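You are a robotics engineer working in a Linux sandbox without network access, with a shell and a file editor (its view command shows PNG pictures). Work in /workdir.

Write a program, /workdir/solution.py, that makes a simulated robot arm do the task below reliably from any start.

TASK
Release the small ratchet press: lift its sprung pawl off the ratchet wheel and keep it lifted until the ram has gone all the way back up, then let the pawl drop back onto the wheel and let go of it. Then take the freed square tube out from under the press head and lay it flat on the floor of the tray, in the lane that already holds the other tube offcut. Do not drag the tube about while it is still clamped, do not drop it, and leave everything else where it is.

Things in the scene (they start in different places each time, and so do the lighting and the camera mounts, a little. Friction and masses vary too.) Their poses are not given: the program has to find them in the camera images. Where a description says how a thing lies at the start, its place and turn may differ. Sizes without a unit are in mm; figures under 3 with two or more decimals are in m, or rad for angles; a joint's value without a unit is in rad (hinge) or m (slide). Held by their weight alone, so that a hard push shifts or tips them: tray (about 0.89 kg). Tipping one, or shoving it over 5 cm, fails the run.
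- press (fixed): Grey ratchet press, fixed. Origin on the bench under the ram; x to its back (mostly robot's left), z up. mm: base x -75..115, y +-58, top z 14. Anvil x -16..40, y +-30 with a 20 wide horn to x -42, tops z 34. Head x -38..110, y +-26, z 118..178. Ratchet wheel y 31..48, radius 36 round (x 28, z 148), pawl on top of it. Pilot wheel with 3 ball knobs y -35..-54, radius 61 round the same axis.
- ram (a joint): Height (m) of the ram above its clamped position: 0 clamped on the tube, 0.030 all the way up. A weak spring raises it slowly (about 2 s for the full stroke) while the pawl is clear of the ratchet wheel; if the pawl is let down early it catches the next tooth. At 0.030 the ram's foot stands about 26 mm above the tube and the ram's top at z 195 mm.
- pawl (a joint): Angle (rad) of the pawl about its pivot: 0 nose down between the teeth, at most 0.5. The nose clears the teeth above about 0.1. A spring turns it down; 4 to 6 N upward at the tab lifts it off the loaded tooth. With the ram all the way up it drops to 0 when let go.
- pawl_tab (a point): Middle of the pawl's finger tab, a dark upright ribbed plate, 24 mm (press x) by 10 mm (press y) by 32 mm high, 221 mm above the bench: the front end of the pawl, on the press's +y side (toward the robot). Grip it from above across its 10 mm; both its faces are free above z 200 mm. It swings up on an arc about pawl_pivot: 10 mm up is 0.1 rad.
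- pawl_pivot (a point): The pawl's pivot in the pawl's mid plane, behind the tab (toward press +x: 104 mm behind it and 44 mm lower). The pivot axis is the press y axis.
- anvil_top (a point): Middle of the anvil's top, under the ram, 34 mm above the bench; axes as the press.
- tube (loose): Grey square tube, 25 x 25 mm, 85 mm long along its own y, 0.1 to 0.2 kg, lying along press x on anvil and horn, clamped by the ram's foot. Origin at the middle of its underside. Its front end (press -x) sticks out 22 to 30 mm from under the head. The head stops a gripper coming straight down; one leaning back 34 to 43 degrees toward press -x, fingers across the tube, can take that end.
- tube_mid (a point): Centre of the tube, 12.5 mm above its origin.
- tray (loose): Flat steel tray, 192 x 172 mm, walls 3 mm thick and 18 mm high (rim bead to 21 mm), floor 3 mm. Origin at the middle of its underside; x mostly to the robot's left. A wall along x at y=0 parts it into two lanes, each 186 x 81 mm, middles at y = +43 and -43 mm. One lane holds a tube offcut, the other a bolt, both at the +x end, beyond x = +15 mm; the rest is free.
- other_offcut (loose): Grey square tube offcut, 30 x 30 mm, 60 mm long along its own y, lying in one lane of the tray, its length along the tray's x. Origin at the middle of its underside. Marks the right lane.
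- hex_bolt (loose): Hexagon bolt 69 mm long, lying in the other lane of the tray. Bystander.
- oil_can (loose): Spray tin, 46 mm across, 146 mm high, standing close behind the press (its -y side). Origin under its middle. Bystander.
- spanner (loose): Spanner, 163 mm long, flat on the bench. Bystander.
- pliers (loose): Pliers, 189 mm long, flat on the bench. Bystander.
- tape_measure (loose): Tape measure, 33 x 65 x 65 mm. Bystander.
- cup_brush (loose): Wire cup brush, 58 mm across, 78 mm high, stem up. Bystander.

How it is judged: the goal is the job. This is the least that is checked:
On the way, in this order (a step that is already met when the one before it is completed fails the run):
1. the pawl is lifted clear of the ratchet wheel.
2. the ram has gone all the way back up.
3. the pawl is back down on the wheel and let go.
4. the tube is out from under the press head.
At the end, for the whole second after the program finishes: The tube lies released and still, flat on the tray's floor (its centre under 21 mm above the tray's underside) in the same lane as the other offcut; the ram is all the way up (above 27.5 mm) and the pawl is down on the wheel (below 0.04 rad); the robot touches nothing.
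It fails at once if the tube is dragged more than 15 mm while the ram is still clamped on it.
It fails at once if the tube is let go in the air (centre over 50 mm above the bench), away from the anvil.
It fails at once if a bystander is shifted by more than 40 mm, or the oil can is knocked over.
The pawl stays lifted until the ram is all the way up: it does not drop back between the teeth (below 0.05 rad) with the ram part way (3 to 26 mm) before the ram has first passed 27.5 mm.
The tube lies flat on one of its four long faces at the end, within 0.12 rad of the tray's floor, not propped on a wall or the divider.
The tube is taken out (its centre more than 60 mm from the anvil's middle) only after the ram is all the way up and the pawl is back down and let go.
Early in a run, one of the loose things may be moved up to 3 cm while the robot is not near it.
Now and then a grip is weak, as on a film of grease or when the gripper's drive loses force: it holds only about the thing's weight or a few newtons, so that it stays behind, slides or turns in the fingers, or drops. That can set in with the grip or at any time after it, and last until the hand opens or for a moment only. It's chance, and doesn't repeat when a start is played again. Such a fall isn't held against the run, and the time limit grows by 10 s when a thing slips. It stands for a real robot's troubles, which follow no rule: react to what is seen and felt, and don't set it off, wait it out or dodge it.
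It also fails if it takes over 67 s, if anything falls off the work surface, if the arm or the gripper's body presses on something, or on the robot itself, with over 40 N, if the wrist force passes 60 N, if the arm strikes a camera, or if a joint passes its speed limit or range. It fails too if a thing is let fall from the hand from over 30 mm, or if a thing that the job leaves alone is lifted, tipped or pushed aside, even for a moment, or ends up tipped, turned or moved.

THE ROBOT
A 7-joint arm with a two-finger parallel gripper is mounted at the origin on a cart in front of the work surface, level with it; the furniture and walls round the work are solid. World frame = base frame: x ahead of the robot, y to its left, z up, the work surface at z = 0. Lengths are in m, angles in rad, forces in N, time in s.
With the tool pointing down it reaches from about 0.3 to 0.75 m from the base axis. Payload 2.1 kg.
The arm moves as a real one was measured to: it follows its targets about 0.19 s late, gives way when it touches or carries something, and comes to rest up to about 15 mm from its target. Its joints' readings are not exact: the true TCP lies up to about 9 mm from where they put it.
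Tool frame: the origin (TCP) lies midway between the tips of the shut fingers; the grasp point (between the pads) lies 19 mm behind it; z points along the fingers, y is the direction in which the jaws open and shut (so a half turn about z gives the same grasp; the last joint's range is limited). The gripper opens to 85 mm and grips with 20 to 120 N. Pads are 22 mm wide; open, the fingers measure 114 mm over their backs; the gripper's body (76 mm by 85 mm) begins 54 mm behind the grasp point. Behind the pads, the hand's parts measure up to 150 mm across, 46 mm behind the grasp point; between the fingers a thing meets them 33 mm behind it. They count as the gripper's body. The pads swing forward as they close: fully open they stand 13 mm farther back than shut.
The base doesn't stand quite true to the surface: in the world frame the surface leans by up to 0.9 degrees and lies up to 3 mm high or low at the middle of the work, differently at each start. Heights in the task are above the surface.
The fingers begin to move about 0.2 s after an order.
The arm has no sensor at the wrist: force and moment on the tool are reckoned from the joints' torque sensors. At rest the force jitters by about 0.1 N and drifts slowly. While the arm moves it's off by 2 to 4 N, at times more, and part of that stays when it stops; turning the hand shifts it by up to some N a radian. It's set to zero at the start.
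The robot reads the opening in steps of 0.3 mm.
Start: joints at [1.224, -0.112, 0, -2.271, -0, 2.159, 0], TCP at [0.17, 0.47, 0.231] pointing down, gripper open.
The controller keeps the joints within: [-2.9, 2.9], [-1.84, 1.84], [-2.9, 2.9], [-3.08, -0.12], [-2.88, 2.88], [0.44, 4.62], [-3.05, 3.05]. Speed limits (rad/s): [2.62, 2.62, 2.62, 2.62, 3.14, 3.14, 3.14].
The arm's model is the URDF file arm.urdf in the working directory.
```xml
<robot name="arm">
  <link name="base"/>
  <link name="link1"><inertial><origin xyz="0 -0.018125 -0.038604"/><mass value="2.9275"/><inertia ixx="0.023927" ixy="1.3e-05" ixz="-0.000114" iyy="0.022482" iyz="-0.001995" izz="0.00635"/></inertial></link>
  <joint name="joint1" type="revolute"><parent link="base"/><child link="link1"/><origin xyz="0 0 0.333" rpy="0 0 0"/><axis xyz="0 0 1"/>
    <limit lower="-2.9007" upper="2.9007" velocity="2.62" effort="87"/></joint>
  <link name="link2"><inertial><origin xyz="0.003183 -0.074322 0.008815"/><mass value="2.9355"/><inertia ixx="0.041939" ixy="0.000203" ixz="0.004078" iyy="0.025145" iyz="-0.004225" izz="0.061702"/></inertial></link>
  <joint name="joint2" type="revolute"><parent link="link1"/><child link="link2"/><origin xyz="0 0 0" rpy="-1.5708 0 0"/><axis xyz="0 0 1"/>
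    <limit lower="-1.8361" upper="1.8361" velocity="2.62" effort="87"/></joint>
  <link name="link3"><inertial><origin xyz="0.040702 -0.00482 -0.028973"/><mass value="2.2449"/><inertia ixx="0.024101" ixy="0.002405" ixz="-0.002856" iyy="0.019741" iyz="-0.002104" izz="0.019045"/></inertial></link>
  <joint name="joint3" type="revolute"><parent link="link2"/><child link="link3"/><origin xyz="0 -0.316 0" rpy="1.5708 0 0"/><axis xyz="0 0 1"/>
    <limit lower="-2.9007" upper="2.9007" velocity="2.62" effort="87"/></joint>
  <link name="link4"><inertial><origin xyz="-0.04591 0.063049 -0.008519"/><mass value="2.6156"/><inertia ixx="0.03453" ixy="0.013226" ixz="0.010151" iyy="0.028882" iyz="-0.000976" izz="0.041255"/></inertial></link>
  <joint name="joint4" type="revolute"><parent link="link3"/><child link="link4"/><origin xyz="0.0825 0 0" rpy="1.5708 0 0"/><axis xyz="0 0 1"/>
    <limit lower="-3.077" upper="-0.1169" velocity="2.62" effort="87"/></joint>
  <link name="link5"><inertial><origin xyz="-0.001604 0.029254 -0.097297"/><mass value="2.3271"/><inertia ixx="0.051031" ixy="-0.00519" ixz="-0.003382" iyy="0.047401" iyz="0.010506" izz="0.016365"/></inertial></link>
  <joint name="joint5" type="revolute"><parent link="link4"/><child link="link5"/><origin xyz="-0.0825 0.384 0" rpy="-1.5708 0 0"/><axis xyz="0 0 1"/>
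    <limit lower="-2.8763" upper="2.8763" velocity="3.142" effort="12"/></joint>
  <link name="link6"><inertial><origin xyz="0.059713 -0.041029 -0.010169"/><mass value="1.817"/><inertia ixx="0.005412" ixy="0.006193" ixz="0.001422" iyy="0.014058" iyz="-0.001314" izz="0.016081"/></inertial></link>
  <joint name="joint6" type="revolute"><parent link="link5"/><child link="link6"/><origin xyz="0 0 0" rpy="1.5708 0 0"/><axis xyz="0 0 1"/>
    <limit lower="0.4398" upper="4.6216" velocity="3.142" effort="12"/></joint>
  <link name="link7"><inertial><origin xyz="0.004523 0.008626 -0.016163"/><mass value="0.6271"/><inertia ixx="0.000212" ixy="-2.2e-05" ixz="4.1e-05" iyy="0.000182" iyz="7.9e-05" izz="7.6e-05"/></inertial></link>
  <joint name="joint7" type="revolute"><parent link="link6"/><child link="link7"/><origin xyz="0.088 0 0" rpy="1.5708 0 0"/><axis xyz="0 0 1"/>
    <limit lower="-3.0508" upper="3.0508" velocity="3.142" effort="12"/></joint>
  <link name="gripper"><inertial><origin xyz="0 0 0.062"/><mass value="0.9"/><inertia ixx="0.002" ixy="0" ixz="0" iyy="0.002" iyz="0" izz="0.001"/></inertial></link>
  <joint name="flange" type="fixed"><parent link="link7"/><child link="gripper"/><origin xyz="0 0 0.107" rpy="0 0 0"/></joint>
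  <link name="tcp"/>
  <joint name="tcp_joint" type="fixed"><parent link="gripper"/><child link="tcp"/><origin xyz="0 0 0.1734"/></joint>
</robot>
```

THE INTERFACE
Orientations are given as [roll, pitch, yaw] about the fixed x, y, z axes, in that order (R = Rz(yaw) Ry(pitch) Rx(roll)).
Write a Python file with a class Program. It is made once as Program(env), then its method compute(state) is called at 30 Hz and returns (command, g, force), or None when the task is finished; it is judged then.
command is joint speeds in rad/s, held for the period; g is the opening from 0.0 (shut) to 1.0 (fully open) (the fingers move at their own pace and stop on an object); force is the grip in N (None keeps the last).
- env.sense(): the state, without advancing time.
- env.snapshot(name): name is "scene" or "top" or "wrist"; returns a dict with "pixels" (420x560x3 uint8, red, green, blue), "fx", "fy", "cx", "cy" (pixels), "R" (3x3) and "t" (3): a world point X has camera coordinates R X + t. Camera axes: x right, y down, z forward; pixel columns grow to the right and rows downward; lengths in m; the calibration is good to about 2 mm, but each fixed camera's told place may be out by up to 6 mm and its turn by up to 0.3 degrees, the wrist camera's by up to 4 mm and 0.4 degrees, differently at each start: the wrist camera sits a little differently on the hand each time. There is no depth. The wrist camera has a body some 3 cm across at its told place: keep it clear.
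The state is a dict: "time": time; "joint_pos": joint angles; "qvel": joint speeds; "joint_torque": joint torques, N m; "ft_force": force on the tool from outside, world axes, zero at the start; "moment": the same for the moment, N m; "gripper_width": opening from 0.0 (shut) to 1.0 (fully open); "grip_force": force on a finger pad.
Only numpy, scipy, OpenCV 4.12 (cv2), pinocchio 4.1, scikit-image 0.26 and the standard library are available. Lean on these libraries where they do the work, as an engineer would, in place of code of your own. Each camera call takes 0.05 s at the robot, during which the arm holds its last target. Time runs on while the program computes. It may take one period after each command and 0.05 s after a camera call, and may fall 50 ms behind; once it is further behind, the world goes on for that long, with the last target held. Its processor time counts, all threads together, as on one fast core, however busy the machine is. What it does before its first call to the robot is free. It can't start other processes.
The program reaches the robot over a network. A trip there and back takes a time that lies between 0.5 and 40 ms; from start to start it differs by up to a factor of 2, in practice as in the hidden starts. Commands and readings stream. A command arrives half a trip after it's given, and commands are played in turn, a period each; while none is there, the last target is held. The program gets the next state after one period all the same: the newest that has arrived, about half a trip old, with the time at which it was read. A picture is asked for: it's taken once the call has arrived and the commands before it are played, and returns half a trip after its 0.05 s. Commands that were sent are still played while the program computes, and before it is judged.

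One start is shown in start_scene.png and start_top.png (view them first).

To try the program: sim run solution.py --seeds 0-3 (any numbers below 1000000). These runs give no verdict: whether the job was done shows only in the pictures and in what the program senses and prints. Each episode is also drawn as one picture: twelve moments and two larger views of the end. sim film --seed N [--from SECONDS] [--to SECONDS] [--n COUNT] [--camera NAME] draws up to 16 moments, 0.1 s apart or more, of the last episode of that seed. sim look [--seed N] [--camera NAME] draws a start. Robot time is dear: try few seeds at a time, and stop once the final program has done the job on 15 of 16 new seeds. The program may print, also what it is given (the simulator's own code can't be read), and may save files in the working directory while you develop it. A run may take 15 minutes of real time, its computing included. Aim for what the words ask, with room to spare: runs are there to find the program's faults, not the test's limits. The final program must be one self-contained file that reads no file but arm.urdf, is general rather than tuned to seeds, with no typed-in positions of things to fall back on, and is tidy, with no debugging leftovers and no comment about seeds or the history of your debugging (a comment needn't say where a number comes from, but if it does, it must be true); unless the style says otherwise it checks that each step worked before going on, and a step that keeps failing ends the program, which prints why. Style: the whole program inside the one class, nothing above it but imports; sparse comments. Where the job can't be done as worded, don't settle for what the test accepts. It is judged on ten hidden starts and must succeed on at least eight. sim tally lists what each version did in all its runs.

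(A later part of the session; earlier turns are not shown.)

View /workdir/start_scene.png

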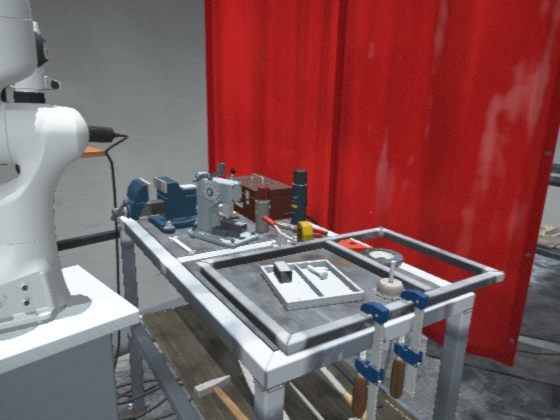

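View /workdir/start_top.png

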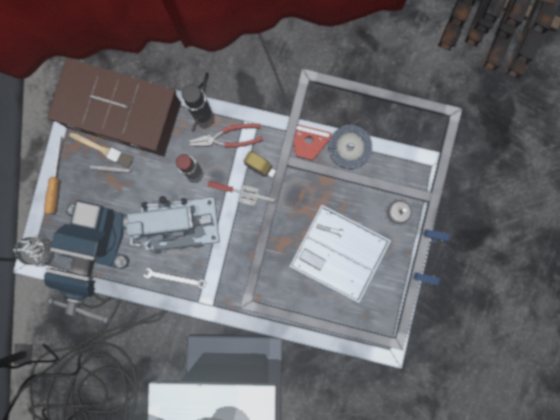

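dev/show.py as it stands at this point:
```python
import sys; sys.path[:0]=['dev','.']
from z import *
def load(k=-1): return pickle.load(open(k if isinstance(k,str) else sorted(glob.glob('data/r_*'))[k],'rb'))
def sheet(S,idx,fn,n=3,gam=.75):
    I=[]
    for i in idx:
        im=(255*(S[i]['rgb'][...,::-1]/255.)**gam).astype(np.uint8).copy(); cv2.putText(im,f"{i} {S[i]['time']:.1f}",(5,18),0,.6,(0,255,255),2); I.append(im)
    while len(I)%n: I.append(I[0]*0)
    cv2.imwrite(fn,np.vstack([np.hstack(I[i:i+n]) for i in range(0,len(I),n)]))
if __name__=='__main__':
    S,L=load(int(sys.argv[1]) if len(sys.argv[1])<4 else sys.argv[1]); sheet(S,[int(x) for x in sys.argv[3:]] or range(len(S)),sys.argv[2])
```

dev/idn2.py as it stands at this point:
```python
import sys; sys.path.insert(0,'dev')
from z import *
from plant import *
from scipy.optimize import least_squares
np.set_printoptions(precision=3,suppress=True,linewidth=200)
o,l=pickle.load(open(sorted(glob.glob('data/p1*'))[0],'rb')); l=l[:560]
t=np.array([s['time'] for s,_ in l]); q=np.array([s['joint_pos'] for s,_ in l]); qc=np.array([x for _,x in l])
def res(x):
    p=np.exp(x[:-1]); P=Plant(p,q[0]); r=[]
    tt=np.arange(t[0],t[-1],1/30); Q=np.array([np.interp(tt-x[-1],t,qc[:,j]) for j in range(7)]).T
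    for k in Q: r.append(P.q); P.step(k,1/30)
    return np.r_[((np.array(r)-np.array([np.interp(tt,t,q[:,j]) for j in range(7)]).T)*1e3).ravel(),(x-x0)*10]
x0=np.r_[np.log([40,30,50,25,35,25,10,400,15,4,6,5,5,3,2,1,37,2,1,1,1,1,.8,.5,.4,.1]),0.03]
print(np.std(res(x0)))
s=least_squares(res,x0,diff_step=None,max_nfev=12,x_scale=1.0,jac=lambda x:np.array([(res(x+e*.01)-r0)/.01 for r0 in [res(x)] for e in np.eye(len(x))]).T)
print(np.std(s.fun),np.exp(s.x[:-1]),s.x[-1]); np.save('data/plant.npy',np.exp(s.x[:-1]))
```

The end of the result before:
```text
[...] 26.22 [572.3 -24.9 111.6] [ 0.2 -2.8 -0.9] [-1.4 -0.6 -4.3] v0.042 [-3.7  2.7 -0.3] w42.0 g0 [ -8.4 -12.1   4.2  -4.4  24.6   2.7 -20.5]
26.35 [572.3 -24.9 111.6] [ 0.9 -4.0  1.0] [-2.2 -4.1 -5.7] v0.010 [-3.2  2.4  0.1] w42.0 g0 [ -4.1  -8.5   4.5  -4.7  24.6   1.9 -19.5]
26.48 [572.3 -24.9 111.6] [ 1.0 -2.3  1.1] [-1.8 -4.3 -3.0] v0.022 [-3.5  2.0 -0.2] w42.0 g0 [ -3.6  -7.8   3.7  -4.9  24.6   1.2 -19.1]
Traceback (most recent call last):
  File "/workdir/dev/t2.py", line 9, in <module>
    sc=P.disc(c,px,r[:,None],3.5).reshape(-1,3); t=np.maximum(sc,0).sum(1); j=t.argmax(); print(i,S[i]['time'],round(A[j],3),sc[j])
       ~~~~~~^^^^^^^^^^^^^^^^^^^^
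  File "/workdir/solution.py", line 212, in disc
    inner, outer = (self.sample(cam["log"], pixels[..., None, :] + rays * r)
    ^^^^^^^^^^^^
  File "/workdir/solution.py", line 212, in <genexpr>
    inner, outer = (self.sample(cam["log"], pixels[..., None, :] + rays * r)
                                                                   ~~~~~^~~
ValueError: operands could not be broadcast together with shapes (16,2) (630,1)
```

```bash
cd /workdir; cat > dev/idn3.py <<'E'
from show import *
import pinocchio as pin
from scipy.optimize import least_squares
from multiprocessing import Pool
np.set_printoptions(precision=3,suppress=True,linewidth=200)
m=pin.buildModelFromUrdf('arm.urdf'); d=m.createData(); f=m.getFrameId('gripper')
o,l=pickle.load(open(sorted(glob.glob('data/p1*'))[0],'rb')); S,L=load(0)
def prep(l,col):
    t=np.array([x[0]['time'] for x in l]); q=np.array([x[0]['joint_pos'] for x in l]); v=np.array([x[0]['qvel'] for x in l]); u=np.array([x[col] for x in l])
    h=1/120; tt=np.arange(t[0],t[-1],h); Q=np.array([np.interp(tt,t,q[:,j]) for j in range(7)]).T; V=np.array([np.interp(tt,t,v[:,j]) for j in range(7)]).T
    J=np.array([pin.computeFrameJacobian(m,d,x,f,pin.LOCAL_WORLD_ALIGNED) for x in Q]); M=np.array([pin.crba(m,d,x) for x in Q]); M=np.triu(M)+np.triu(M,1).swapaxes(1,2)
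    G=np.array([pin.computeGeneralizedGravity(m,d,x).copy() for x in Q]); C=np.array([pin.nonLinearEffects(m,d,x,y).copy() for x,y in zip(Q,V)])-G
    T=np.c_[t,t+1/30-1e-4].ravel(); U=np.stack([np.r_[u[:1],u[:-1]],u],1).reshape(-1,7); T=np.maximum.accumulate(T)
    return tt,Q,np.einsum('nki,nkj->nij',J[:,:3],J[:,:3]),np.einsum('nki,nkj->nij',J[:,3:],J[:,3:]),M,C,G,T,U
D=[prep(l[:500],1),prep([x for x in L if x[0]['time']<7.5],2),prep([x for x in L if x[0]['time']>14.6],2)]
def sim(X,k):
    tt,Q,Jp,Jr,M,C,G,T,U=D[k]; p=np.exp(X[:,:26]); n=len(X); h=1/120; I=np.eye(7)
    UU=np.array([[np.interp(tt+h-x[26+(k>0)],T,U[:,j]) for j in range(7)] for x in X]).transpose(2,0,1)
    q=np.tile(Q[0],(n,1)); v=np.zeros((n,7)); R=[]; z=np.zeros((n,7))
    Kq=p[:,:7,None]*I; Dq=p[:,9:16,None]*I; c=lambda j:p[:,j,None,None]
    for i in range(len(tt)):
        if i%4==0: R.append(q-Q[i])
        K=Kq+c(7)*Jp[i]+c(8)*Jr[i]; Dm=Dq+c(16)*Jp[i]+c(17)*Jr[i]; Mi=M[i]+c(25)*I
        fr=p[:,18:25]+X[:,28,None]*np.abs(G[i])*.1
        b=(Mi@v[...,None]+h*K@(UU[i]-q)[...,None])[...,0]-h*C[i]*X[:,29,None]+h*X[:,30+7*(k>0):37+7*(k>0)]
        A=Mi+h*Dm; w=v
        for it in range(3): w=np.linalg.solve(A+h*(fr/np.maximum(np.abs(w),5e-4 if it else 5e-3))[...,None]*I,b[...,None])[...,0]
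        v=w; q=q+h*v
    return np.array(R).transpose(1,0,2).reshape(n,-1)*1e3
x0=np.r_[np.log([40,30,50,25,35,25,10,400,15,4,6,5,5,3,2,1,37,2,1,1,1,1,.8,.5,.4,.1]),0.02,0.02,0,1,np.zeros(14)]
def allr(X):
    return np.hstack(pool.starmap(sim,[(X,k) for k in range(3)])+[(X-x0)*5])
st=np.r_[np.full(26,.02),.002,.002,.02,.05,np.full(14,.02)]
pool=Pool(3)
def jac(x): R=allr(np.r_[x[None],x+np.diag(st)]); return ((R[1:]-R[0])/st[:,None]).T
s=least_squares(lambda x:allr(x[None])[0],x0,jac,x_scale=st,max_nfev=40)
p=np.exp(s.x[:26]); print(np.std(s.fun),'\nKq',p[:7],p[7:9],'\nD',p[9:16],p[16:18],'\nfr',p[18:25],p[25],s.x[26:]); np.save('data/plant.npy',p); np.save('data/plantx.npy',s.x)
print(s.fun[:-44].reshape(-1,7).std(0))
E
OMP_NUM_THREADS=1 python3 dev/idn3.py
```

```text
1.500758475867945 
Kq [31.912 28.22  39.782 26.855 39.633 23.873 10.197] [400.056  14.061] 
D [3.774 6.805 4.541 6.227 3.987 1.979 1.252] [36.776  1.886] 
fr [0.704 0.832 0.537 0.764 1.385 0.637 0.413] 0.04144994136088139 [ 0.086  0.087  0.116  0.981  0.242  0.766 -0.116 -0.673 -0.059 -0.017 -0.02   0.434  1.054 -0.079 -0.785 -0.112 -0.037  0.011]
[1.479 1.727 1.286 1.346 1.442 1.573 1.503]
```

```bash
cd /workdir; cat > dev/ctl2.py <<'E'
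import numpy as np, pinocchio as pin, sys
np.set_printoptions(precision=3,suppress=True,linewidth=200)
m=pin.buildModelFromUrdf('arm.urdf'); d=m.createData(); f=m.getFrameId('gripper'); ft=m.getFrameId('tcp')
X=np.load('data/plantx.npy'); p=np.exp(X[:26])
def fk(q): pin.framesForwardKinematics(m,d,q); return d.oMf[ft].homogeneous.copy()
def ik(T,q):
    q=q.copy(); fr=[0,1,3,4,5,6]
    for i in range(20):
        C=fk(q); e=np.r_[T[:3,3]-C[:3,3],pin.log3(T[:3,:3]@C[:3,:3].T)]
        J=pin.computeFrameJacobian(m,d,q,ft,pin.LOCAL_WORLD_ALIGNED); q[fr]+=np.linalg.solve(J[:,fr],e)
    return q
qa=np.array([-.7,0.1,0,-2.1,0.6,2.0,.6]); qb=np.array([-0.2,0.4,0,-1.89,0.7,1.8,1.2])
des=[qa]*10; marks=[]; q0=qa; T=fk(qb)
for dp,dur in [([0,0,0],1.6),([0,.04,-.05],1.2),([.003,.04,-.05],1.2),([0,0,.008],.6),([0,-.08,.02],1.2),([-.04,.04,0.01],1.1),([0,0,-.04],1.1),([0.003,0,0],.5),([0,0,-.012],1.2)]:
    T=T.copy(); T[:3,3]+=dp; q1=ik(T,qb); n=int(dur*30)
    des+=[q0+(q1-q0)*(10*u**3-15*u**4+6*u**5) for u in np.arange(1,n+1)/n]; a=len(des); des+=[q1]*30; marks.append((a-n,a)); q0=q1
des=np.array(des); I7=np.eye(7)
J=np.array([pin.computeFrameJacobian(m,d,x,f,pin.LOCAL_WORLD_ALIGNED) for x in des]); Jt=np.array([pin.computeFrameJacobian(m,d,x,ft,pin.LOCAL_WORLD_ALIGNED) for x in des])
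M=np.array([pin.crba(m,d,x) for x in des]); M=np.triu(M)+np.triu(M,1).swapaxes(1,2)+.04*I7
G=np.array([pin.computeGeneralizedGravity(m,d,x).copy() for x in des])
Jp=np.einsum('nki,nkj->nij',J[:,:3],J[:,:3]); Jr=np.einsum('nki,nkj->nij',J[:,3:],J[:,3:])
K0=np.diag([33,28,40,27,39,24,10])+400*Jp+14*Jr; D0=np.diag([3.8,6.8,4.5,6.2,4,2,1.25])+37*Jp+1.9*Jr; Ki0=np.linalg.inv(K0)
F0=np.array([.7,1.25,.55,1.0,1.4,.66,.41])
rng=np.random.default_rng(0); NP=8
PP=p*np.exp(rng.normal(size=(NP,26))*np.r_[[.08]*18,[.22]*7,0]); DL=np.array([9,10,11,13,10,12,11,10]); BI=X[30:37]*rng.uniform(0,1.5,(NP,1))
def sim(C):
    n=len(C); P=np.tile(PP,(n,1)); dl=np.tile(DL,n); bi=np.tile(BI,(n,1)); C=np.repeat(C,NP,0); N=len(P); c=lambda j:C[:,j,None]; pc=lambda j:P[:,j,None,None]
    q=np.tile(qa,(N,1)); v=np.zeros((N,7)); I=np.zeros((N,7)); U=np.tile(qa,(len(des)*4+8,N,1)); E=np.zeros((len(des),N,6)); h=1/120; last=q.copy(); V=np.zeros((len(des),N))
    for k in range(8,len(des)):
        vd=(des[k]-des[k-1])*30; ad=(des[k]-2*des[k-1]+des[k-2])*900
        ref=des[k-4]; vr=(des[k-3]-des[k-5])*15; e=ref-q; E[k]=e@Jt[k].T; V[k]=np.abs(v).max(1)
        stuck=1/(1+(v/c(7))**2)
        I=np.clip(I+(c(1)+c(6)*stuck)*e/30,-.04,.04)
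        tau=c(8)*(M[k]@ad)+c(9)*(D0[k]@vd)+c(3)*F0*np.tanh((vd+c(4)*e)/c(5))+c(2)*(vr-v)@M[k]
        u=des[k]+tau@Ki0[k]+c(0)*e+I
        for s in range(4): U[4*k+s]=last+(u-last)*(s+1)/4
        last=u
        K=P[:,:7,None]*I7+pc(7)*Jp[k-4]+pc(8)*Jr[k-4]; A=M[k-4]+h*(P[:,9:16,None]*I7+pc(16)*Jp[k-4]+pc(17)*Jr[k-4]); fr=P[:,18:25]+.0116*np.abs(G[k])
        for s in range(4):
            b=v@M[k-4]+h*(K@(U[4*k+s-dl,np.arange(N)]-q)[...,None])[...,0]+h*bi; w=v
            for it in range(3): w=np.linalg.solve(A+h*(fr/np.maximum(np.abs(w),5e-4 if it else 5e-3))[...,None]*I7,b[...,None])[...,0]
            v=w;q=q+h*v
    e=np.linalg.norm(E[...,:3],axis=2)*1e3; r=np.linalg.norm(E[...,3:],axis=2)*1e3
    out=np.array([[e[a:b+4].max(0),e[b+9],e[b+16],e[b+29],r[b+16],V[b+12:b+29].max(0)*100] for a,b in marks]).reshape(len(marks),6,n,NP)
    return out
def cost(C): o=sim(C); return np.sqrt((o**2).mean((0,3))).T@[.5,1,1,1,.15,.15]
if __name__=='__main__':
    from multiprocessing import Pool
    pool=Pool(4); mu=np.log([.3,1.5,2,.7,3,.02,2,.01,1,1]); sd=np.array([.8,.6,.8,.3,.8,.6,.8,.8,.2,.1])
    for it in range(16):
        Z=mu+sd*rng.normal(size=(64,10)); cs=np.concatenate(pool.map(cost,np.split(np.exp(Z),4))); el=Z[np.argsort(cs)[:12]]; sd=.6*sd+.4*np.sqrt(((el-mu)**2).mean(0)); mu=el.mean(0); print(round(cs.min(),2),np.exp(mu))
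    print(sim(np.exp(mu)[None])[:,:,0].mean(-1)); print(sim(np.exp(mu)[None])[:,:,0].max(-1))
E
OMP_NUM_THREADS=1 python3 dev/ctl2.py
```

```text
4.09 [0.507 1.672 2.502 0.715 3.677 0.013 1.933 0.011 0.945 0.965]
3.32 [0.634 2.032 2.307 0.739 5.195 0.01  2.313 0.009 0.965 0.905]
3.35 [0.603 2.155 2.805 0.751 5.017 0.008 2.521 0.011 0.978 0.851]
3.07 [0.633 2.314 3.881 0.744 4.8   0.005 3.041 0.011 0.933 0.87 ]
3.05 [0.714 2.653 5.982 0.725 5.561 0.004 3.458 0.009 0.947 0.897]
3.03 [0.719 2.905 6.257 0.699 6.254 0.003 3.69  0.01  0.928 0.868]
2.65 [0.707 3.124 6.461 0.721 6.814 0.004 3.555 0.011 0.905 0.87 ]
2.75 [0.681 3.133 6.255 0.743 6.082 0.005 3.137 0.012 0.912 0.881]
2.62 [0.748 3.456 7.839 0.724 6.355 0.004 3.041 0.012 0.92  0.882]
2.68 [0.859 3.897 7.903 0.711 5.677 0.004 2.448 0.013 0.929 0.891]
2.64 [0.795 4.196 8.872 0.713 5.156 0.004 2.283 0.012 0.994 0.884]
2.69 [ 0.779  5.093 10.046  0.705  5.006  0.004  2.053  0.011  1.005  0.87 ]
2.59 [0.764 5.21  9.694 0.705 5.81  0.004 2.261 0.009 1.021 0.879]
2.55 [0.76  5.204 9.41  0.706 5.631 0.005 2.577 0.007 1.049 0.901]
2.48 [0.779 4.814 9.344 0.704 6.434 0.005 3.264 0.006 1.051 0.898]
2.39 [0.804 4.959 9.014 0.717 6.251 0.006 3.989 0.004 1.026 0.894]
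[[3.399 0.453 0.389 0.236 0.815 0.398]
 [1.801 0.281 0.199 0.171 0.494 0.139]
 [1.52  0.23  0.141 0.123 0.399 0.115]
 [2.539 0.961 0.621 0.248 1.916 1.227]
 [1.997 0.21  0.258 0.172 0.633 0.173]
 [2.229 0.406 0.327 0.203 0.589 0.287]
 [1.769 0.158 0.079 0.089 0.318 0.106]
 [0.971 0.465 0.311 0.236 1.104 0.485]
 [1.389 0.232 0.215 0.19  0.574 0.086]]
[[4.603 0.782 0.701 0.366 1.792 1.698]
 [2.397 0.415 0.358 0.284 1.527 0.302]
 [3.263 0.558 0.462 0.302 1.532 0.204]
 [3.223 1.628 1.05  0.416 4.351 2.149]
 [3.636 0.486 0.449 0.327 1.899 0.382]
 [3.335 1.362 1.211 0.483 1.576 0.704]
 [2.76  0.364 0.178 0.149 0.682 0.383]
 [1.243 0.873 0.555 0.399 2.022 1.185]
 [2.063 0.408 0.38  0.36  1.319 0.219]]
```

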